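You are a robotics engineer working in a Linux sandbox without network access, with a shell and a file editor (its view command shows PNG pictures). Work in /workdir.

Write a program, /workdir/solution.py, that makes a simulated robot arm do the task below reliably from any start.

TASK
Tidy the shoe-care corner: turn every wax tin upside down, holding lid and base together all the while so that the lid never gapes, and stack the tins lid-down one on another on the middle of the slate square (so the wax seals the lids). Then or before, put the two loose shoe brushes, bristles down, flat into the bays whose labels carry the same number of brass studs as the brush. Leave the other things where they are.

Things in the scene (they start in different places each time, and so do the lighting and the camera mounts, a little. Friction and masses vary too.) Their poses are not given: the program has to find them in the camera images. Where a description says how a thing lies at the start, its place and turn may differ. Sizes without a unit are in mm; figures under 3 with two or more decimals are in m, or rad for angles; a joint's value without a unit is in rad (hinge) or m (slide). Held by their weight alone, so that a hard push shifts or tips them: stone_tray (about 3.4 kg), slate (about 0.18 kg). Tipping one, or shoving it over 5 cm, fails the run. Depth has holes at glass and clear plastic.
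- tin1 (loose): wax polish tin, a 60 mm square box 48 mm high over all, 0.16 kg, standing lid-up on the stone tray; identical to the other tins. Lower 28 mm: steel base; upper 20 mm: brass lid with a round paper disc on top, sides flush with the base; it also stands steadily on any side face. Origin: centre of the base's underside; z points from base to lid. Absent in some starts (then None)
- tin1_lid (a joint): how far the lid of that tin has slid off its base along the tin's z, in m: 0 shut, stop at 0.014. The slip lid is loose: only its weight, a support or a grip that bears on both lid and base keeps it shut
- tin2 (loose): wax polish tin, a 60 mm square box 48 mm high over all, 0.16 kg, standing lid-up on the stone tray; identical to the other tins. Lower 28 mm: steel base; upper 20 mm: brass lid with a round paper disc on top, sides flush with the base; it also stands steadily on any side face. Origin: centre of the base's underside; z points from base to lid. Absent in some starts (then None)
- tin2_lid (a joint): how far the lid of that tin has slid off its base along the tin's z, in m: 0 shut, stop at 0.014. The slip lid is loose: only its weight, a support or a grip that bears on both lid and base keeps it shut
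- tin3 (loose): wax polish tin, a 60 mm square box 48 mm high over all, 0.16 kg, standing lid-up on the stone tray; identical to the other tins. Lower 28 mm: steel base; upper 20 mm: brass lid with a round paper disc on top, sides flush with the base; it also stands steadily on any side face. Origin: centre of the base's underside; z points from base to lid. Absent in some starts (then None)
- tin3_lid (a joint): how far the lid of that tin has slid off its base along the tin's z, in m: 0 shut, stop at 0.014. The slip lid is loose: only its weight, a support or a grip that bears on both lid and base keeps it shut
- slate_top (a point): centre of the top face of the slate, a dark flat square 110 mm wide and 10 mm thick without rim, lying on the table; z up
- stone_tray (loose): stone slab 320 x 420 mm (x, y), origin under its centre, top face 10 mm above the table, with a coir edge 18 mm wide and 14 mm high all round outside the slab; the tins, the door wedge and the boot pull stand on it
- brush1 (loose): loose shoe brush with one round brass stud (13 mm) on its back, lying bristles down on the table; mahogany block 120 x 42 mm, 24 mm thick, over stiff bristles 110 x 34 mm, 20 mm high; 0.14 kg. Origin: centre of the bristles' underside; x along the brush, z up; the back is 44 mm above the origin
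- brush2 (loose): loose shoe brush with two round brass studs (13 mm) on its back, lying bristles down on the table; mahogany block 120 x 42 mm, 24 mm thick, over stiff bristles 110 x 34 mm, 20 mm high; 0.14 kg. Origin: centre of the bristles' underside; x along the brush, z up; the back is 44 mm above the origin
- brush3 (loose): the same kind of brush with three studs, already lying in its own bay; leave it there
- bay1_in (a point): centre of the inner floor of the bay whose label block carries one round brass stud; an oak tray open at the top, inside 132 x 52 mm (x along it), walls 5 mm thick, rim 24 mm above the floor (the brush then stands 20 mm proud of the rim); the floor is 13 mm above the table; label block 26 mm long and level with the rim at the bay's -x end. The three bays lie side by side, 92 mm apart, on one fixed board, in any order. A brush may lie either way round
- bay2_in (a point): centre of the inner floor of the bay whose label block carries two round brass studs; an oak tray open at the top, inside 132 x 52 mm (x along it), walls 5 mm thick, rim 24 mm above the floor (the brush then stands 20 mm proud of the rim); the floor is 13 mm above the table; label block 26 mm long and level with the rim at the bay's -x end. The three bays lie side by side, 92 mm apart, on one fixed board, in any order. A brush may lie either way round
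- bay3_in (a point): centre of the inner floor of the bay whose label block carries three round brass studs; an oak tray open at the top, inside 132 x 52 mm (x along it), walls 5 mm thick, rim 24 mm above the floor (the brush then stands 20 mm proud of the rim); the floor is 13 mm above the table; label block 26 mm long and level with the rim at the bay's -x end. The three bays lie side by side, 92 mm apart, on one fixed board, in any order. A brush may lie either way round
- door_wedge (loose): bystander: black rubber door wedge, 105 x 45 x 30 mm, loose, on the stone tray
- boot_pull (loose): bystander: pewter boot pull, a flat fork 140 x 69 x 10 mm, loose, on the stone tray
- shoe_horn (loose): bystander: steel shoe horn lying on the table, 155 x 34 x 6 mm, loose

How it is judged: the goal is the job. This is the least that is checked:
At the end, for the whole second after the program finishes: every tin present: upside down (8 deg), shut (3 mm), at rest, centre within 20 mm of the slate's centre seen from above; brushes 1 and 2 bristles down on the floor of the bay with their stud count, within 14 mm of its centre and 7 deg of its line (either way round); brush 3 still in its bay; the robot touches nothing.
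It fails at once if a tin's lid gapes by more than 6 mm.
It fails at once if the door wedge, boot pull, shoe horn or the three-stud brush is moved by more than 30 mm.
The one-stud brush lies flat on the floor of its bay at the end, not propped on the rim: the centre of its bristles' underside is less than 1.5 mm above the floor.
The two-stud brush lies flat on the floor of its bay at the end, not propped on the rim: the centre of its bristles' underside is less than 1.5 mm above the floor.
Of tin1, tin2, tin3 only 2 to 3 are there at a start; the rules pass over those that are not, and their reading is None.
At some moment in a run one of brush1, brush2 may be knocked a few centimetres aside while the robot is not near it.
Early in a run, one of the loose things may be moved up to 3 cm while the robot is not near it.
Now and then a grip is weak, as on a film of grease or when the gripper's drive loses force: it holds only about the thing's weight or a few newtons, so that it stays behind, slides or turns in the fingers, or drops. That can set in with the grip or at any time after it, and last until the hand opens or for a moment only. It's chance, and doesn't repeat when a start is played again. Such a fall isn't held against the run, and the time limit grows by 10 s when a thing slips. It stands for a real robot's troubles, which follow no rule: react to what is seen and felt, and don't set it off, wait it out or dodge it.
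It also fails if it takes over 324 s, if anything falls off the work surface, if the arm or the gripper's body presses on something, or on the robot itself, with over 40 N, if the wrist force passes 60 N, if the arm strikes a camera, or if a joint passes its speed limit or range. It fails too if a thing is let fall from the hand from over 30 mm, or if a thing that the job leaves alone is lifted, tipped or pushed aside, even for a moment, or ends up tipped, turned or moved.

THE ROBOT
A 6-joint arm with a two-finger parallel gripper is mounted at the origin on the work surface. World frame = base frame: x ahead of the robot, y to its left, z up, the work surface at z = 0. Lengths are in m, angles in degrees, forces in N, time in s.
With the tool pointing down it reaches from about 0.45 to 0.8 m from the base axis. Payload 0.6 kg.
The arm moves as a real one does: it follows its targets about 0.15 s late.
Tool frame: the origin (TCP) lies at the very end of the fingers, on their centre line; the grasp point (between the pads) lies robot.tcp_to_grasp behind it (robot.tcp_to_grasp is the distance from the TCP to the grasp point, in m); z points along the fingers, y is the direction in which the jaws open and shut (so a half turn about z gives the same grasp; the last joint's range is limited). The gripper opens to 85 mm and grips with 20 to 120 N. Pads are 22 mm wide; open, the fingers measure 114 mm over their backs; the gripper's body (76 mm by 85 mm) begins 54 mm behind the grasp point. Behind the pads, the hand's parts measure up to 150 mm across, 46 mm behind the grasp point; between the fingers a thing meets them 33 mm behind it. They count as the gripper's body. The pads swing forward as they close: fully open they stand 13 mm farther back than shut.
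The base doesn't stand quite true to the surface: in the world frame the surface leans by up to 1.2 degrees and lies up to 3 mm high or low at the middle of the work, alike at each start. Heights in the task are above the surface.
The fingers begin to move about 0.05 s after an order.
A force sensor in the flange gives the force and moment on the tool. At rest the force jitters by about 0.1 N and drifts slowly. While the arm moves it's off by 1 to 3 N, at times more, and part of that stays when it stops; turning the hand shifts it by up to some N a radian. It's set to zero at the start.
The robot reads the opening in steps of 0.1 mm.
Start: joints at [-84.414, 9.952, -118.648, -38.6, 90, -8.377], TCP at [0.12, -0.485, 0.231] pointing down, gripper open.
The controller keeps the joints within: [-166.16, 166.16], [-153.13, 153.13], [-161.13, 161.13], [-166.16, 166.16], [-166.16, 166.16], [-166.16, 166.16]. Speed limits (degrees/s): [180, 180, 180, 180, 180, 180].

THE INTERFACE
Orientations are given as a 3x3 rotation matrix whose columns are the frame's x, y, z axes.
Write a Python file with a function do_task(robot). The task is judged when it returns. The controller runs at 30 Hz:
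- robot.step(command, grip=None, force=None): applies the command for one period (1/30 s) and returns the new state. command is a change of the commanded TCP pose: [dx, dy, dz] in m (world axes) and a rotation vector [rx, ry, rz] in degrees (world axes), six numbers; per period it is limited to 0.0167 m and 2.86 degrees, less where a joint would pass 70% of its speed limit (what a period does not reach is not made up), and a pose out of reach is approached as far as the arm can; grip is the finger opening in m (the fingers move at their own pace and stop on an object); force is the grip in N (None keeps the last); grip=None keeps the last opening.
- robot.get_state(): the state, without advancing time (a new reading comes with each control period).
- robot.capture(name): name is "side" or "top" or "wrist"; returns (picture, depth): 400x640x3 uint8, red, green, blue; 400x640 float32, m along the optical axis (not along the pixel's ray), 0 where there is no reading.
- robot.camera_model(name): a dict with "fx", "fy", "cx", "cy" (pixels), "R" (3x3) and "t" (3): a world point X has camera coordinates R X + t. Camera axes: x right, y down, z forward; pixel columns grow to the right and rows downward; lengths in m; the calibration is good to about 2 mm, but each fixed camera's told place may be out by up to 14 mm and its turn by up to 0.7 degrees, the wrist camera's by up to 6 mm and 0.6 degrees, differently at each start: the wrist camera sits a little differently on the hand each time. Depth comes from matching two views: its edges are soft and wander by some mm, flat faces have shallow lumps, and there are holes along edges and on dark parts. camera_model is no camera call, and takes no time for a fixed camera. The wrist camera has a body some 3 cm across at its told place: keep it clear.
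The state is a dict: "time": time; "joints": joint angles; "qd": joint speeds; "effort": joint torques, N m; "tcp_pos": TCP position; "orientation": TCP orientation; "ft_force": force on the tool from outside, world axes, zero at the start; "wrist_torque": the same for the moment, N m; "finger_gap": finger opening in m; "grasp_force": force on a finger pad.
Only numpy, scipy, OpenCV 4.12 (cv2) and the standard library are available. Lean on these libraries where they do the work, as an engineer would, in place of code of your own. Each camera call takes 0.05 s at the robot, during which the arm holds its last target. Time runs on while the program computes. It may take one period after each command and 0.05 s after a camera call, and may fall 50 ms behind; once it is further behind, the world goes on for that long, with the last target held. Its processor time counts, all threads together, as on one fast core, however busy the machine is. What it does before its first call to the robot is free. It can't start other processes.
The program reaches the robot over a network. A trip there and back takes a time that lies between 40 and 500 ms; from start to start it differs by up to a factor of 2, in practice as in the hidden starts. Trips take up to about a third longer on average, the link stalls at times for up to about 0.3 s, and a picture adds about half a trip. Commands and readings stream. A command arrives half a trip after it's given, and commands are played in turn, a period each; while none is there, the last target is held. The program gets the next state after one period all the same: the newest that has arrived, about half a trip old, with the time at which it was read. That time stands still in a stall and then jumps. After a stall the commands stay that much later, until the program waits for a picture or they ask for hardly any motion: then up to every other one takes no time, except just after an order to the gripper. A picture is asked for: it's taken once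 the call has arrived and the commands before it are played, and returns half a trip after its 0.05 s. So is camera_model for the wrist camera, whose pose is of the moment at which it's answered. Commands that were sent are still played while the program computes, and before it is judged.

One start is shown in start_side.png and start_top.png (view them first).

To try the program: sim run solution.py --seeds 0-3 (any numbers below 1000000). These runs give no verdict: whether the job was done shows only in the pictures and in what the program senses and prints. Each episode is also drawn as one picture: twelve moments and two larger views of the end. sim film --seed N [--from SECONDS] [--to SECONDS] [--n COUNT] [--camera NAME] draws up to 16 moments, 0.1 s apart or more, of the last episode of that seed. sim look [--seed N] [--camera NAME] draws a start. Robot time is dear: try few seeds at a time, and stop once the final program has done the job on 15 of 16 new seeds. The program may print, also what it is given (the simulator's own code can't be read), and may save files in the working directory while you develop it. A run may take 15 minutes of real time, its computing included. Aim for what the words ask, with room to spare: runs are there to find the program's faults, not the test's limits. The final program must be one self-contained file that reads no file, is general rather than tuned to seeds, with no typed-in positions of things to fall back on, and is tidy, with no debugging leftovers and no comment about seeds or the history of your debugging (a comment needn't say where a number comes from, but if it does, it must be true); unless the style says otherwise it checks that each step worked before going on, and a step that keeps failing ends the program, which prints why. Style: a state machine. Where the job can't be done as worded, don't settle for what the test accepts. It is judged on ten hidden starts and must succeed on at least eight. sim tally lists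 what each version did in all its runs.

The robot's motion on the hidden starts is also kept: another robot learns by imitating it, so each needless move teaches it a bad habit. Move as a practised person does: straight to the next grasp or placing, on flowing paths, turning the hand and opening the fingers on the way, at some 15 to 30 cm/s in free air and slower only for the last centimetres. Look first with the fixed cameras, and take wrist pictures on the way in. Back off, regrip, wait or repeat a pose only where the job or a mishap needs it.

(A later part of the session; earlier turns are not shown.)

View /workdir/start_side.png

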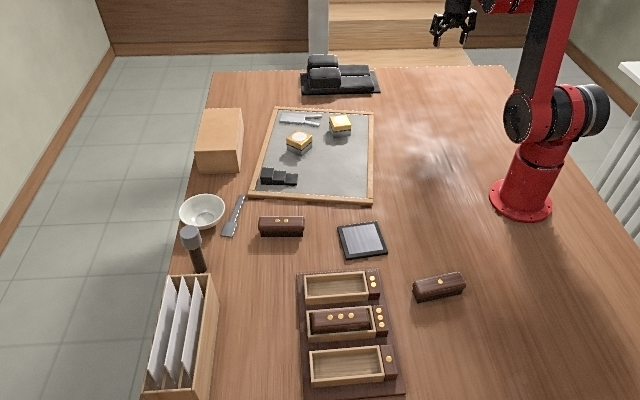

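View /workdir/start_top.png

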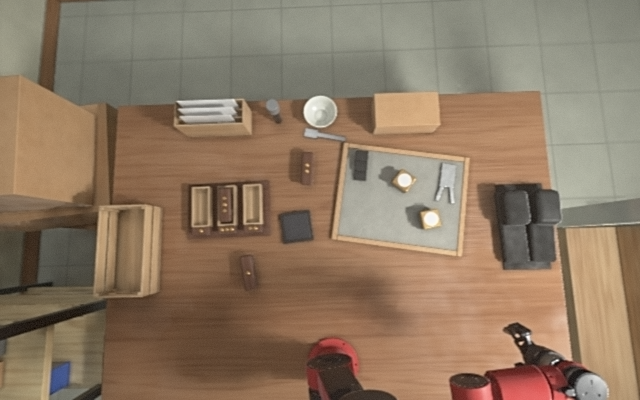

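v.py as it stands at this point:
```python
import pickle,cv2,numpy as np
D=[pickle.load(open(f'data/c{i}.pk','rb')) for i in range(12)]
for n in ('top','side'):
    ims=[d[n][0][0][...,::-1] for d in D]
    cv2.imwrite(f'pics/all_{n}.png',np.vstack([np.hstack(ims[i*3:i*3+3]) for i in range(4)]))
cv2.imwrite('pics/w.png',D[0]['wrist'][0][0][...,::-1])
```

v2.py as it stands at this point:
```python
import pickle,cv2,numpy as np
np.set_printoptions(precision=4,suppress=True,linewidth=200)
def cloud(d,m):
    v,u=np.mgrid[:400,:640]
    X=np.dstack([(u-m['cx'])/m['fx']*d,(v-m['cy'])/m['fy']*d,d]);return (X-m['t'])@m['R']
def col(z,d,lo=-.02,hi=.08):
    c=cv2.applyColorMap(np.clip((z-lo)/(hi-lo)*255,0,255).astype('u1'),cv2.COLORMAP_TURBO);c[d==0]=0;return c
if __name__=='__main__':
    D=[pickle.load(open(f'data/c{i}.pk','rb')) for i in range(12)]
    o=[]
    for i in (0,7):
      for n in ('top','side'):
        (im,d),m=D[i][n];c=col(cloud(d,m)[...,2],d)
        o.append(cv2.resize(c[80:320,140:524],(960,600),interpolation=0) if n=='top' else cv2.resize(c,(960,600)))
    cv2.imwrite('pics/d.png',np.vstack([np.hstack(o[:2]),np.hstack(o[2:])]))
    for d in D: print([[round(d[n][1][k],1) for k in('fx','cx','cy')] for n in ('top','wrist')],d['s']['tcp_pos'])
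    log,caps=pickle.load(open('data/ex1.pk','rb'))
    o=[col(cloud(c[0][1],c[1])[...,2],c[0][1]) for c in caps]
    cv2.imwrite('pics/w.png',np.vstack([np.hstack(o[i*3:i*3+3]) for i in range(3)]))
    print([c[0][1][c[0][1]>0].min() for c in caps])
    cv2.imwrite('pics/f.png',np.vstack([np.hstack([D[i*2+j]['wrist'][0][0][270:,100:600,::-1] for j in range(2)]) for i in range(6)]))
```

```bash
cd /workdir; mkdir -p src; cat > src/a_head.py <<'E'
"""Tidy the shoe-care corner: brushes into their bays, wax tins lid-down on the slate.

The brushes go first, while there is no stack for the hand to work around.  A tin is
turned over in two quarter turns about the jaws' axis and rests on a side face between
them; in both grips the pads lie across the seam, so they bear on lid and base.

The jaws' axis stays level throughout, so a hand pose is five numbers: x, y, z of the TCP,
a heading, and a tilt (positive: fingers point along the heading, camera uppermost).
Units are m, rad, N and s.
"""
from dataclasses import dataclass, replace
from enum import Enum, auto

import cv2
import numpy as np
from scipy.ndimage import map_coordinates
from scipy.optimize import least_squares
from scipy.spatial.transform import Rotation

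cv2.setNumThreads(1)
DEG = np.pi / 180
QUARTER = np.pi / 2

# Things, as (length along the heading, width between the jaws, height).
SIZES = {
    "brush": (0.120, 0.042, 0.044),
    "lid-up": (0.060, 0.060, 0.048),
    "on-side": (0.048, 0.060, 0.060),  # heading points from base to lid
    "lid-down": (0.060, 0.060, 0.048),
}
TIN_HEIGHT, LID_HEIGHT = 0.048, 0.020
SLATE_WIDTH, SLATE_HEIGHT = 0.110, 0.010
BAY_LENGTH, BAY_WIDTH, BAY_WALL, BAY_PITCH = 0.132, 0.052, 0.005, 0.092
BAY_FLOOR, BAY_RIM, LABEL_LENGTH = 0.013, 0.037, 0.026
STUD_RADIUS, BRUSH_STUD_PITCH, LABEL_STUD_PITCH = 0.0065, 0.022, 0.017

# Robot.
RATE = 30
START_JOINTS = np.radians([-84.414, 9.952, -118.648, -38.6, 90, -8.377])
JOINT_LIMITS = np.radians([166.16, 153.13, 161.13, 166.16, 166.16, 166.16])
SHOULDER_HEIGHT, UPPER_ARM, FOREARM = 0.2916, 0.3564, 0.2867
WRIST_OFFSET, WRIST_LINK, TOOL_LENGTH = 0.0724, 0.2091, 0.2325
FULL_GAP, PAD_HALF_WIDTH = 0.085, 0.011
PAD_SETBACK = ([0, 0.042, 0.060, 0.085], [0, 0.002, 0.0055, 0.013])  # gap -> tip behind TCP


class Failure(Exception):
    """The job cannot go on."""


def wrap(angle, period=2 * np.pi):
    return (angle + period / 2) % period - period / 2


def turn(angle):
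    """2-D rotation matrix."""
    c, s = np.cos(angle), np.sin(angle)
    return np.array([[c, -s], [s, c]])


def heading(yaw):
    return np.array([np.cos(yaw), np.sin(yaw), 0.0])


def setback(gap):
    return np.interp(gap, *PAD_SETBACK)


# ------------------------------------------------------------------ kinematics

def orientation(poses):
    """Rotation matrices of hand poses."""
    poses = np.asarray(poses)
    cy, sy = np.cos(poses[..., 3]), np.sin(poses[..., 3])
    ct, st = np.cos(poses[..., 4]), np.sin(poses[..., 4])
    rows = [[cy * ct, sy, cy * st], [sy * ct, -cy, sy * st], [st, 0 * st, -ct]]
    return np.moveaxis(np.array(rows), (0, 1), (-2, -1))


def unwind(pose):
    """The pose with its heading within a half turn of straight outward, as the wrist needs."""
    pose = np.array(pose, float)
    azimuth = np.arctan2(pose[1], pose[0])
    pose[3] = azimuth + wrap(pose[3] - azimuth)
    return pose


def shifted(pose, back=0.0, up=0.0):
    """The pose drawn back along the fingers and raised."""
    pose = np.array(pose, float)
    pose[:3] -= back * orientation(pose)[:, 2]
    pose[2] += up
    return pose


def pose_at_joints(q):
    """Hand pose for joint angles at which the fingers point straight down."""
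    reach = UPPER_ARM * np.sin(q[1]) + FOREARM * np.sin(q[1] - q[2]) + WRIST_LINK
    z = SHOULDER_HEIGHT + UPPER_ARM * np.cos(q[1]) + FOREARM * np.cos(q[1] - q[2]) - TOOL_LENGTH
    return np.r_[turn(q[0]) @ [reach, WRIST_OFFSET], z, q[0] - q[5], 0.0]


def solve_arm(poses):
    """Elbow-up inverse kinematics: joints, a reachable flag, and points along the arm."""
    R = orientation(poses)
    wrist = poses[:, :3] - TOOL_LENGTH * R[:, :, 2]
    radius = np.maximum(np.hypot(wrist[:, 0], wrist[:, 1]), 2 * WRIST_OFFSET)
    q1 = np.arctan2(wrist[:, 1], wrist[:, 0]) - np.arcsin(WRIST_OFFSET / radius)
    out = np.c_[np.cos(q1), np.sin(q1), 0 * q1]
    side = np.c_[-np.sin(q1), np.cos(q1), 0 * q1]
    up = np.array([0.0, 0.0, 1.0])
    q5 = np.arccos(np.clip(-(R[:, :, 2] * side).sum(1), -1, 1))
    pitch = np.arctan2(-R[:, 2, 2], (R[:, :, 2] * out).sum(1))
    link = np.sin(pitch)[:, None] * out + np.cos(pitch)[:, None] * up
    joint4 = wrist - WRIST_LINK * link
    reach, rise = (joint4 * out).sum(1), joint4[:, 2] - SHOULDER_HEIGHT
    span = np.hypot(reach, rise)
    bend = np.arccos(np.clip(
        (span**2 - UPPER_ARM**2 - FOREARM**2) / (2 * UPPER_ARM * FOREARM), -1, 1))
    q2 = np.arctan2(reach, rise) - np.arctan2(FOREARM * np.sin(bend),
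                                              UPPER_ARM + FOREARM * np.cos(bend))
    q6 = np.arctan2(-(R[:, :, 0] * np.cross(link, R[:, :, 2])).sum(1), (R[:, :, 0] * link).sum(1))
    joints = np.c_[q1, q2, -bend, pitch - q2 - bend, q5, q6]
    reachable = ((np.abs(joints) < JOINT_LIMITS - 6 * DEG).all(1) & (bend > 20 * DEG)
                 & (np.sin(q5) > 0.35) & (reach > 0.15) & (span > 0.17)
                 & (np.abs(joints[:, 3]) < 145 * DEG))
    elbow = np.sin(q2)[:, None] * UPPER_ARM * out
    elbow[:, 2] = SHOULDER_HEIGHT + UPPER_ARM * np.cos(q2)
    forearm_end = joint4 - WRIST_OFFSET * side
    points = np.stack([wrist - 0.07 * link, wrist - 0.14 * link, joint4, forearm_end,
                       forearm_end - 0.05 * side, 0.7 * forearm_end + 0.3 * elbow, elbow], 1)
    return joints, reachable, points


ARM_RADII = np.array([0.042, 0.045, 0.055, 0.055, 0.055, 0.05, 0.07])


def hand_spheres(gap, camera):
    """Spheres (x, y, z, radius in the tool frame) that stand in for the hand."""
    half, tip = gap / 2, -setback(gap)
    spheres = [(*camera, 0.024)]
    for s in (-1, 1):
        for x in (-0.005, 0.005):
            spheres += [(x, s * (half + 0.006), tip - 0.006, 0.007),
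                        (x, s * (half + 0.007), tip - 0.022, 0.008)]
        spheres += [(0, s * (half + 0.012), tip - 0.040, 0.016),
                    (0, s * (half + 0.016), -0.068, 0.019), (0, s * 0.045, -0.092, 0.022)]
        spheres += [(x, s * 0.024, -0.091, 0.021) for x in (-0.02, 0.02)]
    spheres += [(0, 0, z, 0.046) for z in (-0.125, -0.16, -0.195, -0.23, -0.265)]
    return np.array(spheres)


# ---------------------------------------------------------------------- things

@dataclass(eq=False)
class Thing:
    """A box-shaped thing; pitch is its slope about the jaws' axis."""
    kind: str
    centre: np.ndarray
    yaw: float
    pitch: float = 0.0
    lean: float = 0.0  # angle between its top face and the level
    studs: int = 0
    tries: int = 0

    @property
    def size(self):
        return np.array(SIZES[self.kind])

    @property
    def top(self):
        return self.centre[2] + self.size[2] / 2

    @property
    def bottom(self):
        return self.centre[2] - self.size[2] / 2

    @property
    def is_tin(self):
        return self.kind != "brush"

    def distance(self, point):
        return np.linalg.norm(self.centre[:2] - point[:2])


@dataclass
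class Grip:
    """How the hand sits on a thing: its tilt, and the TCP (ahead, up) from the thing's centre."""
    size: np.ndarray
    tilt: float
    offset: np.ndarray

    def pose(self, centre, yaw, pitch):
        """The hand pose that goes with a pose of the thing."""
        ahead, up = turn(pitch) @ self.offset
        return unwind([*(centre + ahead * heading(yaw) + [0, 0, up]), yaw, self.tilt + pitch])

    def in_tool(self, ahead, up):
        """A point of the thing's section as (x, -z) in the tool frame."""
        return turn(-self.tilt) @ (np.array([ahead, up]) - self.offset)

    def spheres(self, radius=0.008):
        """Spheres in the tool frame along the held thing's edges."""
        a, b, c = self.size / 2 - 0.8 * radius
        section = [self.in_tool(u, w) for u in np.linspace(-a, a, 3 + 2 * (a > 0.04))
                   for w in (-c, c)]
        return np.array([(x, y, -z, radius) for x, z in section for y in (-b, b)])


def grips_for(kind):
    """The grips that suit a thing, best first."""
    size = np.array(SIZES[kind])
    length, width, height = size

    def from_tip(tilt, tip):
        return Grip(size, tilt, tip + setback(width) * turn(tilt) @ [0, -1])

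    if kind == "brush":
        # The finger tips stay above the bay's rim.
        return [from_tip(t, np.array([0, height / 2 - 0.016 + PAD_HALF_WIDTH * abs(np.sin(t))]))
                for t in (0.0, -15 * DEG)]
    if kind == "lid-down":
        return [from_tip(0.0, np.array([0, height / 2 - 0.039]))]
    grips = []
    for tilt in (55 * DEG, 45 * DEG):
        # Come in over the near top edge as deep as the hand allows, and sideways so that
        # the pad's far corner lies 14 mm beyond the seam.
        depth, c, s = 0.040, np.cos(tilt), np.sin(tilt)
        if kind == "lid-up":
            aside = PAD_HALF_WIDTH - (LID_HEIGHT + 0.015 - depth * c) / s
        else:
            aside = (TIN_HEIGHT - LID_HEIGHT + 0.013 - depth * s) / c - PAD_HALF_WIDTH
        grips.append(from_tip(tilt, [-length / 2, height / 2] + turn(tilt) @ [aside, -depth]))
    return grips


@dataclass
class Board:
    """The three bays; centre is that of the middle bay's floor."""
    centre: np.ndarray
    yaw: float
    labels: tuple = ()

    def bay(self, index):
        return self.centre + (index - 1) * BAY_PITCH * heading(self.yaw + QUARTER)

    def local(self, xy):
        """Points in the frame of the nearest bay."""
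        p = (xy - self.centre[:2]) @ turn(self.yaw)
        p[..., 1] -= BAY_PITCH * np.clip(np.round(p[..., 1] / BAY_PITCH), -1, 1)
        return p


E
cat > src/b_vision.py <<'E'
# ---------------------------------------------------------------------- vision

class View:
    """A picture with its depth as points in the world; every stride-th pixel is kept."""

    def __init__(self, picture, depth, lens, R, origin, stride, noise):
        self.picture, self.lens, self.R, self.origin, self.noise = picture, lens, R, origin, noise
        self.colour = picture[::stride, ::stride].astype(np.float32)
        filled = np.where(depth > 0, depth, cv2.medianBlur(depth, 3))
        depth = filled[::stride, ::stride]
        v, u = np.mgrid[:picture.shape[0]:stride, :picture.shape[1]:stride].astype(np.float32)
        rays = np.dstack([(u - lens["cx"]) / lens["fx"], (v - lens["cy"]) / lens["fy"], 0 * u + 1])
        self.rays = (rays @ R.T).astype(np.float32)
        self.points = origin.astype(np.float32) + self.rays * depth[..., None]
        self.valid = depth > 0
        self.hand = np.zeros_like(self.valid)

    def pixels(self, points):
        local = (points - self.origin) @ self.R
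        return (local[..., :2] / local[..., 2:] * [self.lens["fx"], self.lens["fy"]]
                + [self.lens["cx"], self.lens["cy"]]).astype(np.float32)

    def patch(self, centre, along, across, length, width):
        """Colours of a flat rectangle at 1 mm a pixel, with the pixels' coordinates."""
        a, b = np.meshgrid(np.arange(-length / 2, length / 2, 0.001) + 0.0005,
                           np.arange(-width / 2, width / 2, 0.001) + 0.0005)
        pixels = self.pixels(centre + a[..., None] * along + b[..., None] * across)
        colours = cv2.remap(self.picture, pixels, None, cv2.INTER_LINEAR,
                            borderMode=cv2.BORDER_REPLICATE)
        return colours.astype(np.float32), a, b

    def normals(self):
        """Unit normals towards the camera; zero next to holes and the hand."""
        smooth = cv2.GaussianBlur(self.points, (5, 5), 1.2)
        n = np.cross(cv2.Sobel(smooth, cv2.CV_32F, 0, 1), cv2.Sobel(smooth, cv2.CV_32F, 1, 0))
        n /= np.linalg.norm(n, axis=2, keepdims=True) + 1e-12
        return n * eroded(self.valid & ~self.hand, 5)[..., None]

    def outline(self, mask, point, normal):
        """The border of a flat region as points on its plane."""
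        contours, _ = cv2.findContours(mask.astype(np.uint8), cv2.RETR_EXTERNAL,
                                       cv2.CHAIN_APPROX_NONE)
        u, v = max(contours, key=len)[:, 0].T
        rays = self.rays[v, u]
        return self.origin + rays * ((point - self.origin) @ normal / (rays @ normal))[:, None]


def eroded(mask, size):
    return cv2.erode(mask.astype(np.uint8), np.ones((size, size), np.uint8)) > 0


def regions(mask, least):
    """Masks of the connected regions that have enough pixels."""
    count, labels, stats, _ = cv2.connectedComponentsWithStats(mask.astype(np.uint8), connectivity=4)
    return (labels == i for i in range(1, count) if stats[i, cv2.CC_STAT_AREA] >= least)


def fit_plane(points, tolerances):
    """(a, b, c) of z = a x + b y + c, refitted to ever closer points."""
    A, z = np.c_[points[:, :2], np.ones(len(points))].astype(float), points[:, 2]
    plane = np.array([0, 0, np.median(z)])
    for tolerance in tolerances:
        near = np.abs(A @ plane - z) < tolerance
        if near.sum() > 5:
            plane = np.linalg.lstsq(A[near], z[near], rcond=None)[0]
    return plane


def above(points, plane):
    return points[..., 2] - (points[..., 0] * plane[0] + points[..., 1] * plane[1] + plane[2])


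def fit_rectangle(xy):
    """Centre, angle of the long side, and (long, short) sizes of the rectangle along an outline."""
    centre, size, angle = cv2.minAreaRect(xy.astype(np.float32))
    centre, half, angle = np.array(centre), np.array(size) / 2, angle * DEG
    for _ in range(3):
        p = (xy - centre) @ turn(angle)
        axis = np.argmax(np.abs(p) - half, axis=1)
        moments, shift = np.zeros(2), np.zeros(2)
        for k in (0, 1):
            straight = (axis == k) & (np.abs(p[:, 1 - k]) < half[1 - k] - 0.006)
            sides = [p[straight & (s * p[:, k] > 0)] for s in (-1, 1)]
            if min(map(len, sides)) < 3:
                continue
            ends = [np.median(side[:, k]) for side in sides]
            shift[k], half[k] = np.mean(ends), (ends[1] - ends[0]) / 2
            for side, end in zip(sides, ends):
                side = side[np.abs(side[:, k] - end) < 0.004]
                if len(side):
                    run = side[:, 1 - k] - side[:, 1 - k].mean()
                    moments += [(2 * k - 1) * run @ side[:, k], run @ run]
        centre = centre + turn(angle) @ shift
        angle += moments[0] / (moments[1] + 1e-9)
    if half[1] > half[0]:
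        half, angle = half[::-1], angle + QUARTER
    return centre, angle, 2 * half


def warmth(colours):
    """Red against blue, whatever the brightness: high for brass and wood, about 0 for greys."""
    return (colours[..., 0] - colours[..., 2]) / (colours[..., 0] + colours[..., 2] + 10)


def stud_scores(view, centre, along, across, length, width, pitch):
    """How well a face matches one, two and three brass studs in a row."""
    colours, a, b = view.patch(centre, along, across, length, width)
    brass = colours[..., 0] + colours[..., 1] - 1.6 * colours[..., 2]
    scores = []
    for count in (1, 2, 3):
        row = (np.arange(count) - (count - 1) / 2) * pitch
        model = (np.hypot(a[..., None] - row, b[..., None]) < STUD_RADIUS).any(2)
        model = model[3:-3, 3:-3].astype(np.float32)
        scores.append(cv2.matchTemplate(brass, model, cv2.TM_CCOEFF_NORMED).max())
    return np.array(scores)


def read_tin(view, centre, axes, size):
    """Which way up a tin is, from the brass on its top face; for a tin on its side, also
    the direction of the lid."""
    colours, a, b = view.patch(centre, *axes, 0.054, 0.054)
    brass = warmth(colours)
    if size[1] < size[0] - 0.006:
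        inside = np.abs(b) < 0.021
        contrast = np.median(brass[inside & (b > 0.008)]) - np.median(brass[inside & (b < -0.008)])
        return "on-side", np.sign(contrast) * axes[1]
    corners = np.median(brass[np.hypot(a, b) > 0.029])
    middle = np.median(brass[np.hypot(a, b) < 0.018])
    return ("lid-up" if corners > middle + 0.04 else "lid-down"), axes[0]


def find_things(view, table, normals):
    """Tins and brushes, from their flat top faces."""
    height = above(view.points, table)
    close = view.noise < 0.002
    tolerance = 0.003 if close else 0.007
    seeds = (normals[..., 2] > np.cos(35 * DEG)) & (height > 0.034) & (height < 0.2)
    things = []
    for seed in regions(eroded(seeds, 5) if close else seeds, 150 if close else 40):
        core = view.points[seed]
        if np.ptp(core[:, :2], axis=0).max() > 0.15:
            continue
        plane = fit_plane(core, (0.03, 0.008, tolerance, tolerance))
        normal = np.r_[-plane[:2], 1] / np.linalg.norm([*plane[:2], 1])
        middle = np.r_[core[:, :2].mean(0), plane @ [*core[:, :2].mean(0), 1]]
        flat = (np.abs(above(view.points, plane)) < tolerance) & view.valid & ~view.hand
        flat = cv2.morphologyEx(flat.astype(np.uint8), cv2.MORPH_OPEN, np.ones((3, 3), np.uint8))
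        labels = cv2.connectedComponents(flat, connectivity=4)[1]
        votes = np.bincount(labels[seed], minlength=2)[1:]
        if votes.max() < 0.5 * len(core):
            continue
        face = labels == 1 + votes.argmax()
        e1 = np.cross([0, 1, 0], normal) / np.hypot(normal[0], normal[2])
        basis = np.array([e1, np.cross(normal, e1)])
        xy, angle, size = fit_rectangle((view.outline(face, middle, normal) - middle) @ basis.T)
        centre, axes = middle + xy @ basis, turn(angle).T @ basis
        size += 0.002 if close else 0.007  # soft depth edges eat into the face
        slack = 0.007 if close else 0.013
        if abs(size[0] - 0.119) < 1.5 * slack and abs(size[1] - 0.041) < slack:
            kind, along = "brush", axes[0]
        elif abs(size[0] - 0.060) < slack and abs(size[1] - 0.054) < slack + 0.004:
            kind, along = read_tin(view, centre, axes, size) if close else ("lid-up", axes[0])
        else:
            continue
        thing = Thing(kind, centre - normal * SIZES[kind][2] / 2, np.arctan2(along[1], along[0]),
                      np.arcsin(along[2]), np.arccos(normal[2]))
        if kind == "brush" and close:
            scores = stud_scores(view, centre, *axes, 0.080, 0.030, BRUSH_STUD_PITCH)
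            thing.studs = 1 + scores.argmax() if scores.max() > 0.6 else 0
        on_something = above(thing.centre, table) > thing.size[2] / 2 - 0.006
        if on_something and all(t.distance(thing.centre) > 0.02 for t in things):
            things.append(thing)
    return things


def find_slate(view, table):
    """Centre of the slate's top and its heading, or None."""
    height = above(view.points, table)
    seen = view.valid & ~view.hand
    grey = warmth(view.colour) < 0.3 * np.median(warmth(view.colour[seen & (np.abs(height) < 0.004)]))
    mask = seen & grey & (np.abs(height - SLATE_HEIGHT) < 0.006)
    mask = cv2.morphologyEx(mask.astype(np.uint8), cv2.MORPH_OPEN, np.ones((5, 5), np.uint8))
    found = []
    for region in regions(mask, 400):
        middle = np.median(view.points[region], axis=0)
        xy, yaw, size = fit_rectangle(view.outline(region, middle, np.array([0, 0, 1.0]))[:, :2])
        found.append((np.abs(size + 2 * view.noise - SLATE_WIDTH).max(), np.r_[xy, middle[2]], yaw))
    best = min(found, key=lambda f: f[0], default=None)
    return best[1:] if best and best[0] < 0.006 + 4 * view.noise else None


def board_heights(p):
    """Height of the bays above the table at points given in a bay's frame."""
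    x, y = p[..., 0], np.abs(p[..., 1])
    end = BAY_LENGTH / 2 + BAY_WALL
    block = (y < BAY_WIDTH / 2 + BAY_WALL) & (x < end) & (x > -end - LABEL_LENGTH)
    hollow = (y < BAY_WIDTH / 2) & (np.abs(x) < BAY_LENGTH / 2)
    return np.where(block & ~hollow, BAY_RIM, BAY_FLOOR)


def refine_board(view, table, board):
    """The board's pose, from the points on its rims."""
    height = above(view.points, table)
    points = view.points[view.valid & ~view.hand & (np.abs(height - BAY_RIM) < 0.004)]
    walls = np.array([BAY_LENGTH + BAY_WALL, BAY_WIDTH + BAY_WALL]) / 2

    def off_wall(pose, xy):
        p = Board(pose[:2], pose[2]).local(xy)
        end = np.maximum(p[:, 0], np.minimum(-p[:, 0], walls[0]))
        end = np.maximum(end, -p[:, 0] - LABEL_LENGTH)
        return np.maximum(end - walls[0], np.abs(p[:, 1]) - walls[1])

    points = points[np.abs(off_wall([*board.centre[:2], board.yaw], points[:, :2])) < 0.03]
    if len(points) < 500:
        return None
    xy = points[::len(points) // 1500 + 1, :2]
    starts = [np.r_[board.centre[:2] + [dx, dy], board.yaw]
              for dx in np.arange(-4, 5) * 0.007 for dy in np.arange(-4, 5) * 0.007]
    pose = min(starts, key=lambda s: np.minimum(np.abs(off_wall(s, xy[::4])), 0.008).sum())
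    for scale in (0.005, 0.003):
        pose = least_squares(off_wall, pose, args=(xy,), loss="cauchy", f_scale=scale,
                             x_scale=[1, 1, 10], max_nfev=20).x
    on_rim = np.abs(off_wall(pose, points[:, :2])) < 0.004
    if on_rim.mean() < 0.7:
        return None
    rim = np.percentile(above(points[on_rim], table), 70) + table @ [*pose[:2], 1]
    return Board(np.r_[pose[:2], rim - BAY_RIM + BAY_FLOOR], pose[2])


def read_labels(view, board):
    """The bays' stud counts: the order of 1, 2, 3 that matches best, or None if in doubt."""
    along, across = heading(board.yaw + QUARTER), heading(board.yaw)
    offset = [0, 0, BAY_RIM - BAY_FLOOR] - across * (BAY_LENGTH / 2 + BAY_WALL + LABEL_LENGTH / 2)
    scores = [stud_scores(view, board.bay(i) + offset, along, across, 0.058, 0.024, LABEL_STUD_PITCH)
              for i in range(3)]
    ranked = sorted((sum(s[n - 1] for s, n in zip(scores, order)), order)
                    for order in permutations((1, 2, 3)))
    return ranked[-1][1] if ranked[-1][0] - ranked[-2][0] > 0.25 else None


def mount_error(view, gap):
    """Where the wrist camera (view in the tool frame) sees the open fingers, against where
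    they are: a shift, and a twist about the tool's z."""
    tip, sides, faces = -setback(gap), [], []
    points = view.points[eroded(view.valid, 3)]
    points = points[(points[:, 2] < tip) & (points[:, 2] > tip - 0.029)]
    for s in (-1, 1):
        p = points[np.abs(s * points[:, 1] - gap / 2 - 0.003) < 0.017]
        if len(p) < 300:
            raise Failure("the wrist camera does not see the fingers")
        edge = np.percentile(p[:, 0], 90)
        face = np.median(p[(p[:, 0] < edge - 0.005) & (p[:, 0] > edge - 0.016)
                           & (s * p[:, 1] < gap / 2 + 0.01), 1])
        faces.append(face)
        sides.append(np.median(p[(np.abs(p[:, 1] - face - s * 0.004) < 0.0015)
                                 & (p[:, 0] > edge - 0.004), 0]))
    # The tips' edges are sharper in colour than in depth.
    z = tip + np.arange(-0.008, 0.008, 0.0002)
    steps = np.zeros(len(z))
    for s, side, face in zip((-1, 1), sides, faces):
        y = face + s * np.linspace(0.002, 0.005, 7)
        uv = view.pixels(np.stack(np.broadcast_arrays(side, y[:, None], z), -1))
        line = np.array([map_coordinates(view.picture[..., c], [uv[..., 1], uv[..., 0]],
                                         output=float, order=1).mean(0) for c in range(3)])
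        steps += np.linalg.norm(gaussian_filter1d(line, 3, order=1), axis=0)
    shift = np.array([np.mean(sides) - PAD_HALF_WIDTH, np.mean(faces), z[steps.argmax()] - tip])
    return shift, (sides[0] - sides[1]) / gap


def measure_grip(section, grip):
    """The grip as it really is, from the thing's profile (x, -z in the tool frame, in
    picture order from the hand outward); None if no face of it shows."""
    reach = np.linalg.norm(grip.size[[0, 2]]) / 2 + 0.035
    section = section[np.linalg.norm(section - grip.in_tool(0, 0), axis=1) < reach]
    jumps = np.flatnonzero(np.linalg.norm(np.diff(section, axis=0), axis=1) > 0.006) + 1
    runs = [run for run in np.split(section, jumps) if len(run) > 15]
    if not runs:
        return None
    run = max(runs, key=lambda r: len(r) * (np.linalg.norm(r - [0, 0.02], axis=1).min() < 0.045))
    line = cv2.fitLine(run.astype(np.float32), cv2.DIST_WELSCH, 0.002, 1e-5, 1e-3).ravel()
    for _ in range(2):
        face = run[np.abs((run - line[2:]) @ [-line[1], line[0]]) < 0.002]
        if len(face) < 15:
            return None
        line = cv2.fitLine(face.astype(np.float32), cv2.DIST_L2, 0, 1e-5, 1e-3).ravel()
    along = line[:2] * np.sign((face[-1] - face[0]) @ line[:2])
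    corner = line[2:] + along * ((face - line[2:]) @ along).max()
    slope = np.arctan2(along[1], along[0])
    # The face seen is the one that was on top, unless the thing has turned a long way.
    quarters = np.round(wrap(slope + grip.tilt) / QUARTER)
    tilt = quarters * QUARTER - slope
    half = grip.size[[2, 0] if quarters % 2 else [0, 2]] / 2
    centre = corner - turn(slope) @ half
    return Grip(grip.size, wrap(tilt), -turn(tilt) @ centre)


E
sed -i 's/^from scipy.ndimage import map_coordinates/from scipy.ndimage import gaussian_filter1d, map_coordinates/; s/^from enum import Enum, auto/from enum import Enum, auto\nfrom itertools import permutations/' src/a_head.py
cat > src/c_map.py <<'E'
# ---------------------------------------------------------------- obstacle map

class HeightMap:
    """Heights above the table, on a grid."""
    CELL, CORNER, SHAPE = 0.005, np.array([0.0, -0.8]), (200, 320)
    LEVELS = np.r_[np.arange(0.02, 0.07, 0.006), np.arange(0.07, 0.25, 0.015)].astype(np.float32)

    def __init__(self):
        self.height = np.zeros(self.SHAPE, np.float32)
        self.table = np.zeros(3)
        self.table_points = []
        self.xy = self.CORNER + self.CELL * np.moveaxis(np.indices(self.SHAPE), 0, -1)

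    def cells(self, points):
        index = np.rint((points[..., :2] - self.CORNER) / self.CELL).astype(int)
        return tuple(np.clip(index[..., k], 0, self.SHAPE[k] - 1) for k in (0, 1))

    def surface(self, point):
        """World z of whatever lies at a place."""
        i, j = self.cells(point)
        around = self.height[max(i - 4, 0):i + 5, max(j - 4, 0):j + 5]
        return float(np.median(around) + self.table @ [*point[:2], 1])

    def merge(self, points, table):
        """Overwrite the cells in which points were seen."""
        seen = np.full(self.SHAPE, -1, np.float32)
        np.maximum.at(seen, self.cells(points), above(points, table).astype(np.float32))
        self.height = np.where(seen > -0.02, np.maximum(seen, 0), self.height)

    def refit_table(self, points):
        """Improve the table's plane with wrist points from where the map is bare."""
        bare = cv2.dilate(self.height, np.ones((11, 11), np.uint8)) < 0.007
        points = points[bare[self.cells(points)] & (np.abs(above(points, self.table)) < 0.02)]
        if len(points) > 100:
            self.table_points.append(points[::len(points) // 100])
            self.table = fit_plane(np.vstack(self.table_points), (0.02, 0.005, 0.003))

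    def shift(self, offset):
        move = np.array([[1, 0, offset[1] / self.CELL], [0, 1, offset[0] / self.CELL]])
        self.height = cv2.warpAffine(self.height, move, self.SHAPE[::-1], flags=cv2.INTER_NEAREST)

    def footprint(self, thing, margin):
        p = np.abs((self.xy - thing.centre[:2]) @ turn(thing.yaw))
        return (p[..., 0] < thing.size[0] / 2 + margin) & (p[..., 1] < thing.size[1] / 2 + margin)

    def without(self, thing, margin=0.012):
        """The heights with a thing taken away."""
        floor = max(above(thing.centre, self.table) - thing.size[2] / 2, 0)
        return np.where(self.footprint(thing, margin), np.minimum(self.height, floor),
                        self.height).astype(np.float32)

    def remove(self, thing, margin=0.012):
        self.height = self.without(thing, margin)

    def add(self, thing):
        self.height[self.footprint(thing, 0.002)] = above(thing.centre, self.table) + thing.size[2] / 2

    def find_board(self):
        """Rough pose of the bay board, by matching its relief."""
        relief = cv2.GaussianBlur(np.clip(self.height, BAY_FLOOR, BAY_RIM), (0, 0), 0.8)
        relief[self.height > 0.07] = 0.07
        reach, best = 26, (-1, None)
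        grid = self.CELL / 3 * (np.moveaxis(np.indices((6 * reach + 3,) * 2), 0, -1) - 3 * reach - 1)
        fine = board_heights(Board(np.zeros(2), 0.0).local(grid)).astype(np.float32)
        model = cv2.resize(cv2.GaussianBlur(fine, (0, 0), 3), (2 * reach + 1,) * 2,
                           interpolation=cv2.INTER_AREA)
        for yaw in range(-180, 180, 6):
            turned = cv2.warpAffine(model, cv2.getRotationMatrix2D((reach, reach), yaw, 1),
                                    model.shape, borderValue=BAY_FLOOR)
            _, score, _, (j, i) = cv2.minMaxLoc(cv2.matchTemplate(relief, turned, cv2.TM_CCOEFF_NORMED))
            if score > best[0]:
                best = score, Board(np.r_[self.xy[i + reach, j + reach], BAY_FLOOR], yaw * DEG)
        return best[1] if best[0] > 0.4 else None


class Obstacles:
    """Distances from the arm and the hand to everything in a height map."""

    def __init__(self, world, camera, without=None):
        self.world, self.camera = world, camera
        self.height = world.without(without) if without else world.height
        self.aside = np.dstack([
            cv2.distanceTransform((self.height < level - 0.003).astype(np.uint8), cv2.DIST_L2, 5)
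            for level in world.LEVELS]).clip(0, 100) * np.float32(world.CELL)

    def distance(self, points):
        cells = self.world.cells(points)
        z = above(points, self.world.table).astype(np.float32)
        over = np.maximum(z[..., None] - self.world.LEVELS, 0)
        return np.minimum(np.sqrt((self.aside[cells]**2 + over**2).min(-1)), z - self.height[cells])

    def clearance(self, poses, gap, grip=None):
        """Free space around each pose; -1 where the arm cannot take it."""
        poses = np.asarray(poses)
        spheres = hand_spheres(gap, self.camera)
        if grip:
            spheres = np.vstack([spheres, grip.spheres()])
        _, reachable, arm = solve_arm(poses)
        centres = poses[:, None, :3] + spheres[:, :3] @ orientation(poses).transpose(0, 2, 1)
        free = self.distance(np.concatenate([centres, arm], 1)) - np.r_[spheres[:, 3], ARM_RADII]
        return np.where(reachable, free.min(1), -1.0)


E
cat src/a_head.py src/b_vision.py src/c_map.py > lib.py
cat > t1.py <<'E'
from lib import *
import pickle,time
np.set_printoptions(precision=3,suppress=True,linewidth=200)
D=[pickle.load(open(f'data/c{i}.pk','rb')) for i in range(12)]
def show(ts): 
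    for t in ts: print('   ',t.kind,t.centre,round(t.yaw/DEG,1),round(t.pitch/DEG,1),round(t.lean/DEG,1),t.studs)
def toolview(c,m,s):
    R=s['orientation'];return View(c[0],c[1],m,R.T@m['R'].T,R.T@(-m['R'].T@m['t']-s['tcp_pos']),1,.001)
for d in D:
    t0=time.time()
    (im,dp),m=d['top'];v=View(im,dp,m,m['R'].T,-m['R'].T@m['t'],1,.003)
    p=v.points;near=v.valid&(abs(p[...,2])<.05)&(np.hypot(p[...,0],p[...,1])<.85)&(p[...,0]>0)
    table=fit_plane(p[near][::7],(.02,.01,.005,.004,.003));n=v.normals()
    th=find_things(v,table,n);sl=find_slate(v,table);t1=time.time()
    M=HeightMap();M.merge(p[v.valid&(p[...,0]>.2)],table);b=M.find_board();t2=time.time()
    e=mount_error(toolview(*d['wrist'],d['s']),d['s']['finger_gap'])
    print('table',table,'slate',sl,b,round(t1-t0,2),round(t2-t1,2),'mount',e[0]*1000,round(e[1]/DEG,2));show(th)
log,caps=pickle.load(open('data/ex1.pk','rb'))
for (c,m,s,_) in caps:
    t0=time.time()
    v=View(*c,m,m['R'].T,-m['R'].T@m['t'],2,.001);v.hand=((v.points-s['tcp_pos'])@s['orientation'])[...,2]<0.005
    table=np.array([.009,.001,-.004]);th=find_things(v,table,v.normals());print(find_slate(v,table),time.time()-t0);show(th)
    if s['finger_gap']>.08:print(mount_error(toolview(c,m,s),s['finger_gap']))
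    if s['tcp_pos'][1]>.33:
        t0=time.time();b=refine_board(v,table,Board(np.array([.53,.36,.013]),0.));print(b,read_labels(v,b),time.time()-t0)
        o=[v.patch(b.centre+[0,0,z],heading(b.yaw),heading(b.yaw+QUARTER),.22,.28)[0] for z in(.024,.044)]
        o=cv2.resize(np.hstack(o)[...,::-1],None,fx=4,fy=4)
        for k in(-1,0,1):cv2.rectangle(o,(int(440-66*4),int(560+4*(92*k-26))),(440+66*4,int(560+4*(92*k+26))),(0,255,0))
        cv2.imwrite('pics/f.png',o)
S=[l[2] for l in log];P=np.array([[*s['tcp_pos'],np.arctan2(s['orientation'][0,1],-s['orientation'][1,1]),np.arcsin(s['orientation'][2,0])] for s in S])
print(np.abs(np.degrees(solve_arm(P)[0])-[s['joints'] for s in S]).max(0),pose_at_joints(START_JOINTS))
E
python3 t1.py
```

View /workdir/pics/f.png

```text
table [0.01  0.002 0.   ] slate None Board(centre=array([0.525, 0.405, 0.013]), yaw=0.0, labels=()) 0.09 0.05 mount [-2.926  3.056 -6.   ] -0.34
    brush [0.871 0.417 0.123] 88.8 -0.7 38.4 0
    brush [0.677 0.079 0.027] 179.1 -1.6 3.3 0
    lid-up [ 0.65  -0.248  0.038] 175.7 -2.0 2.0 0
    brush [0.524 0.308 0.039] 178.4 0.5 1.8 0
    lid-up [ 0.511 -0.111  0.038] 43.1 3.9 4.5 0
    brush [0.324 0.371 0.025] 16.0 1.0 1.9 0
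table [ 0.01  -0.007  0.   ] slate None Board(centre=array([0.405, 0.23 , 0.013]), yaw=-1.6755160819145565, labels=()) 0.06 0.05 mount [ 0.19  1.38 -5.8 ] -0.29
    brush [0.676 0.075 0.026] 175.4 -0.6 1.7 0
    lid-up [ 0.614 -0.251  0.041] 59.1 -2.4 3.8 0
    brush [0.516 0.288 0.036] 2.3 3.4 3.6 0
    lid-up [ 0.496 -0.148  0.04 ] -0.2 2.1 2.1 0
    lid-up [ 0.467 -0.351  0.041] 36.2 -2.6 4.9 0
    brush [0.348 0.316 0.022] 175.1 -1.4 1.8 0
table [ 0.006  0.001 -0.01 ] slate None Board(centre=array([0.535, 0.34 , 0.013]), yaw=0.0, labels=()) 0.06 0.05 mount [1.187 1.131 0.4  ] -0.55
    brush [0.655 0.113 0.015] 21.8 1.4 2.8 0
    brush [0.527 0.336 0.028] 5.8 -2.0 3.1 0
    lid-up [ 0.546 -0.272  0.024] 169.3 -3.9 3.9 0
    lid-up [ 0.436 -0.136  0.026] 172.4 -1.2 1.3 0
    lid-up [ 0.362 -0.332  0.025] 63.6 -2.8 3.0 0
    brush [0.28  0.314 0.014] 4.8 0.1 1.4 0
table [ 0.008  0.011 -0.01 ] slate None Board(centre=array([ 0.26 , -0.17 ,  0.013]), yaw=3.036872898470133, labels=()) 0.06 0.05 mount [-2.302 -2.832 -4.6  ] -0.44
    brush [0.694 0.034 0.014] -179.5 -1.3 1.3 0
    lid-up [ 0.554 -0.292  0.024] 154.6 -0.5 0.5 0
    brush [0.484 0.417 0.032] 177.4 3.4 3.5 0
    lid-up [ 0.419 -0.38   0.024] 83.9 2.7 3.1 0
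    brush [0.31  0.36  0.019] 5.5 0.8 0.8 0
table [ 0.017  0.003 -0.002] slate None Board(centre=array([0.485, 0.245, 0.013]), yaw=-1.361356816555577, labels=()) 0.06 0.05 mount [-4.201  1.835 -3.6  ] -0.11
    brush [0.68  0.115 0.029] 178.5 -0.6 3.7 0
    lid-up [ 0.652 -0.223  0.041] 148.8 -1.8 5.3 0
    brush [0.53  0.331 0.042] 6.1 1.3 7.1 0
    lid-up [ 0.495 -0.103  0.038] 46.5 1.6 3.3 0
    brush [0.346 0.294 0.025] 10.8 -1.3 4.2 0
table [ 0.012  0.001 -0.005] slate None Board(centre=array([0.55 , 0.325, 0.013]), yaw=-0.10471975511965978, labels=()) 0.05 0.05 mount [ 4.135  2.441 -1.2  ] 0.12
    brush [0.672 0.108 0.022] -179.5 -0.1 4.0 0
    lid-up [ 0.625 -0.216  0.033] 144.2 6.2 6.4 0
    brush [0.552 0.417 0.035] 174.0 -1.5 2.1 0
    lid-up [ 0.482 -0.08   0.035] 158.2 3.9 5.6 0
    brush [0.357 0.276 0.02 ] 0.5 2.6 3.4 0
table [ 0.013 -0.008 -0.004] slate None Board(centre=array([0.5  , 0.41 , 0.013]), yaw=0.0, labels=()) 0.06 0.05 mount [ 0.314  2.811 -7.4  ] -0.41
    brush [0.656 0.067 0.025] 170.3 -0.7 1.3 0
    brush [0.502 0.401 0.034] 178.1 0.6 5.4 0
    lid-up [ 0.538 -0.228  0.038] 86.2 -0.6 1.0 0
    lid-up [ 0.431 -0.113  0.037] 29.3 3.6 5.3 0
    lid-up [ 0.389 -0.294  0.037] 111.4 4.4 4.4 0
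    brush [0.324 0.337 0.022] 10.7 0.8 4.5 0
table [ 0.02  -0.    -0.006] slate None Board(centre=array([0.585, 0.32 , 0.013]), yaw=0.0, labels=()) 0.06 0.05 mount [ 0.112 -0.67  -5.6  ] -0.59
    brush [0.608 0.09  0.026] 7.0 0.8 3.9 0
    lid-up [ 0.63  -0.297  0.038] 123.3 1.1 3.3 0
    brush [0.583 0.311 0.038] -3.2 0.3 4.0 0
    lid-up [ 0.512 -0.172  0.037] 148.1 -1.5 1.5 0
    lid-up [ 0.444 -0.38   0.036] 82.8 2.5 2.6 0
    brush [0.371 0.385 0.023] 25.4 -0.7 0.8 0
table [ 0.012  0.    -0.003] slate None Board(centre=array([0.545, 0.425, 0.013]), yaw=0.0, labels=()) 0.05 0.05 mount [-1.34  -1.143 -5.2  ] 0.09
    brush [0.812 0.41  0.098] 91.0 -2.0 40.0 0
    brush [0.671 0.101 0.026] 171.1 0.5 2.4 0
    lid-up [ 0.615 -0.211  0.037] 10.6 3.2 3.6 0
    brush [0.538 0.238 0.037] 177.2 0.7 3.6 0
    lid-up [ 0.464 -0.111  0.038] 169.5 2.8 2.8 0
    brush [0.343 0.277 0.022] -179.9 -3.4 3.5 0
table [ 0.014 -0.001 -0.007] slate None Board(centre=array([0.515, 0.395, 0.013]), yaw=0.0, labels=()) 0.06 0.05 mount [ 0.203  3.351 -5.6  ] -0.32
    lid-up [ 0.622 -0.253  0.035] 22.7 1.9 2.6 0
    brush [0.569 0.076 0.024] 4.6 1.7 1.8 0
    brush [0.513 0.391 0.033] 173.6 -2.4 5.2 0
    lid-up [ 0.48  -0.366  0.034] 127.6 -4.4 5.9 0
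    lid-up [ 0.463 -0.165  0.034] 155.2 9.3 9.5 0
    brush [0.306 0.342 0.018] 1.5 -0.5 1.1 0
table [ 0.005 -0.001 -0.002] slate None Board(centre=array([ 0.295, -0.29 ,  0.013]), yaw=-3.141592653589793, labels=()) 0.06 0.05 mount [-4.854  2.742 -2.2  ] -0.32
    brush [0.625 0.087 0.022] -3.9 -0.5 2.9 0
    lid-up [ 0.612 -0.306  0.036] -173.8 -3.9 4.0 0
    brush [0.533 0.379 0.033] 176.0 1.0 4.0 0
    lid-up [ 0.487 -0.187  0.035] 177.9 2.6 3.1 0
    brush [0.291 0.301 0.021] 170.9 -3.4 7.3 0
table [ 0.009  0.009 -0.003] slate None Board(centre=array([0.485, 0.32 , 0.013]), yaw=-0.10471975511965978, labels=()) 0.06 0.05 mount [-3.184 -2.752 -1.8  ] -0.25
    brush [0.67  0.122 0.025] 174.0 1.8 4.5 0
    lid-up [ 0.626 -0.237  0.033] 126.2 -0.6 7.7 0
    brush [0.492 0.501 0.039] 176.9 0.1 0.2 0
    lid-up [ 0.503 -0.347  0.031] 134.5 7.4 8.0 0
    lid-up [ 0.498 -0.117  0.033] 77.3 8.5 8.7 0
    brush [0.291 0.308 0.024] 11.3 1.8 2.1 0
None 0.018790483474731445
    lid-up [ 0.562 -0.307  0.035] 66.4 -0.1 0.1 0
    lid-up [ 0.428 -0.397  0.034] 173.7 0.2 0.4 0
(array([-0.002, -0.003, -0.005]), np.float32(-0.006343477))
None 0.013475894927978516
    brush [0.699 0.019 0.02 ] 6.4 0.2 0.2 1
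(array([-0.002, -0.003, -0.005]), np.float32(-0.006075815))
None 0.011532068252563477
    lid-up [ 0.567 -0.306  0.037] 158.3 0.1 0.4 0
    lid-up [ 0.433 -0.393  0.037] 176.2 -0.4 0.9 0
(array([-0.002, -0.003, -0.005]), np.float32(-0.0056661237))
(array([0.566, 0.125, 0.013]), np.float64(3.0367091475262846)) 0.00941157341003418
None 0.011707067489624023
    lid-up [ 0.433 -0.397  0.033] 83.9 -0.3 0.4 0
    lid-up [ 0.567 -0.306  0.034] 66.9 -0.2 1.3 0
(array([0.562, 0.132, 0.011]), np.float64(1.4609301575527696)) 0.009472370147705078
None 0.013004779815673828
    brush [0.491 0.403 0.036] 177.9 -0.1 0.3 3
(array([-0.002, -0.003, -0.004]), np.float32(-0.005713645))
Traceback (most recent call last):
  File "/workdir/t1.py", line 25, in <module>
    t0=time.time();b=refine_board(v,table,Board(np.array([.53,.36,.013]),0.));print(b,read_labels(v,b),time.time()-t0)
                                                                                      ~~~~~~~~~~~^^^^^
  File "/workdir/lib.py", line 486, in read_labels
    along, across = heading(board.yaw + QUARTER), heading(board.yaw)
                            ^^^^^^^^^
AttributeError: 'NoneType' object has no attribute 'yaw'
```

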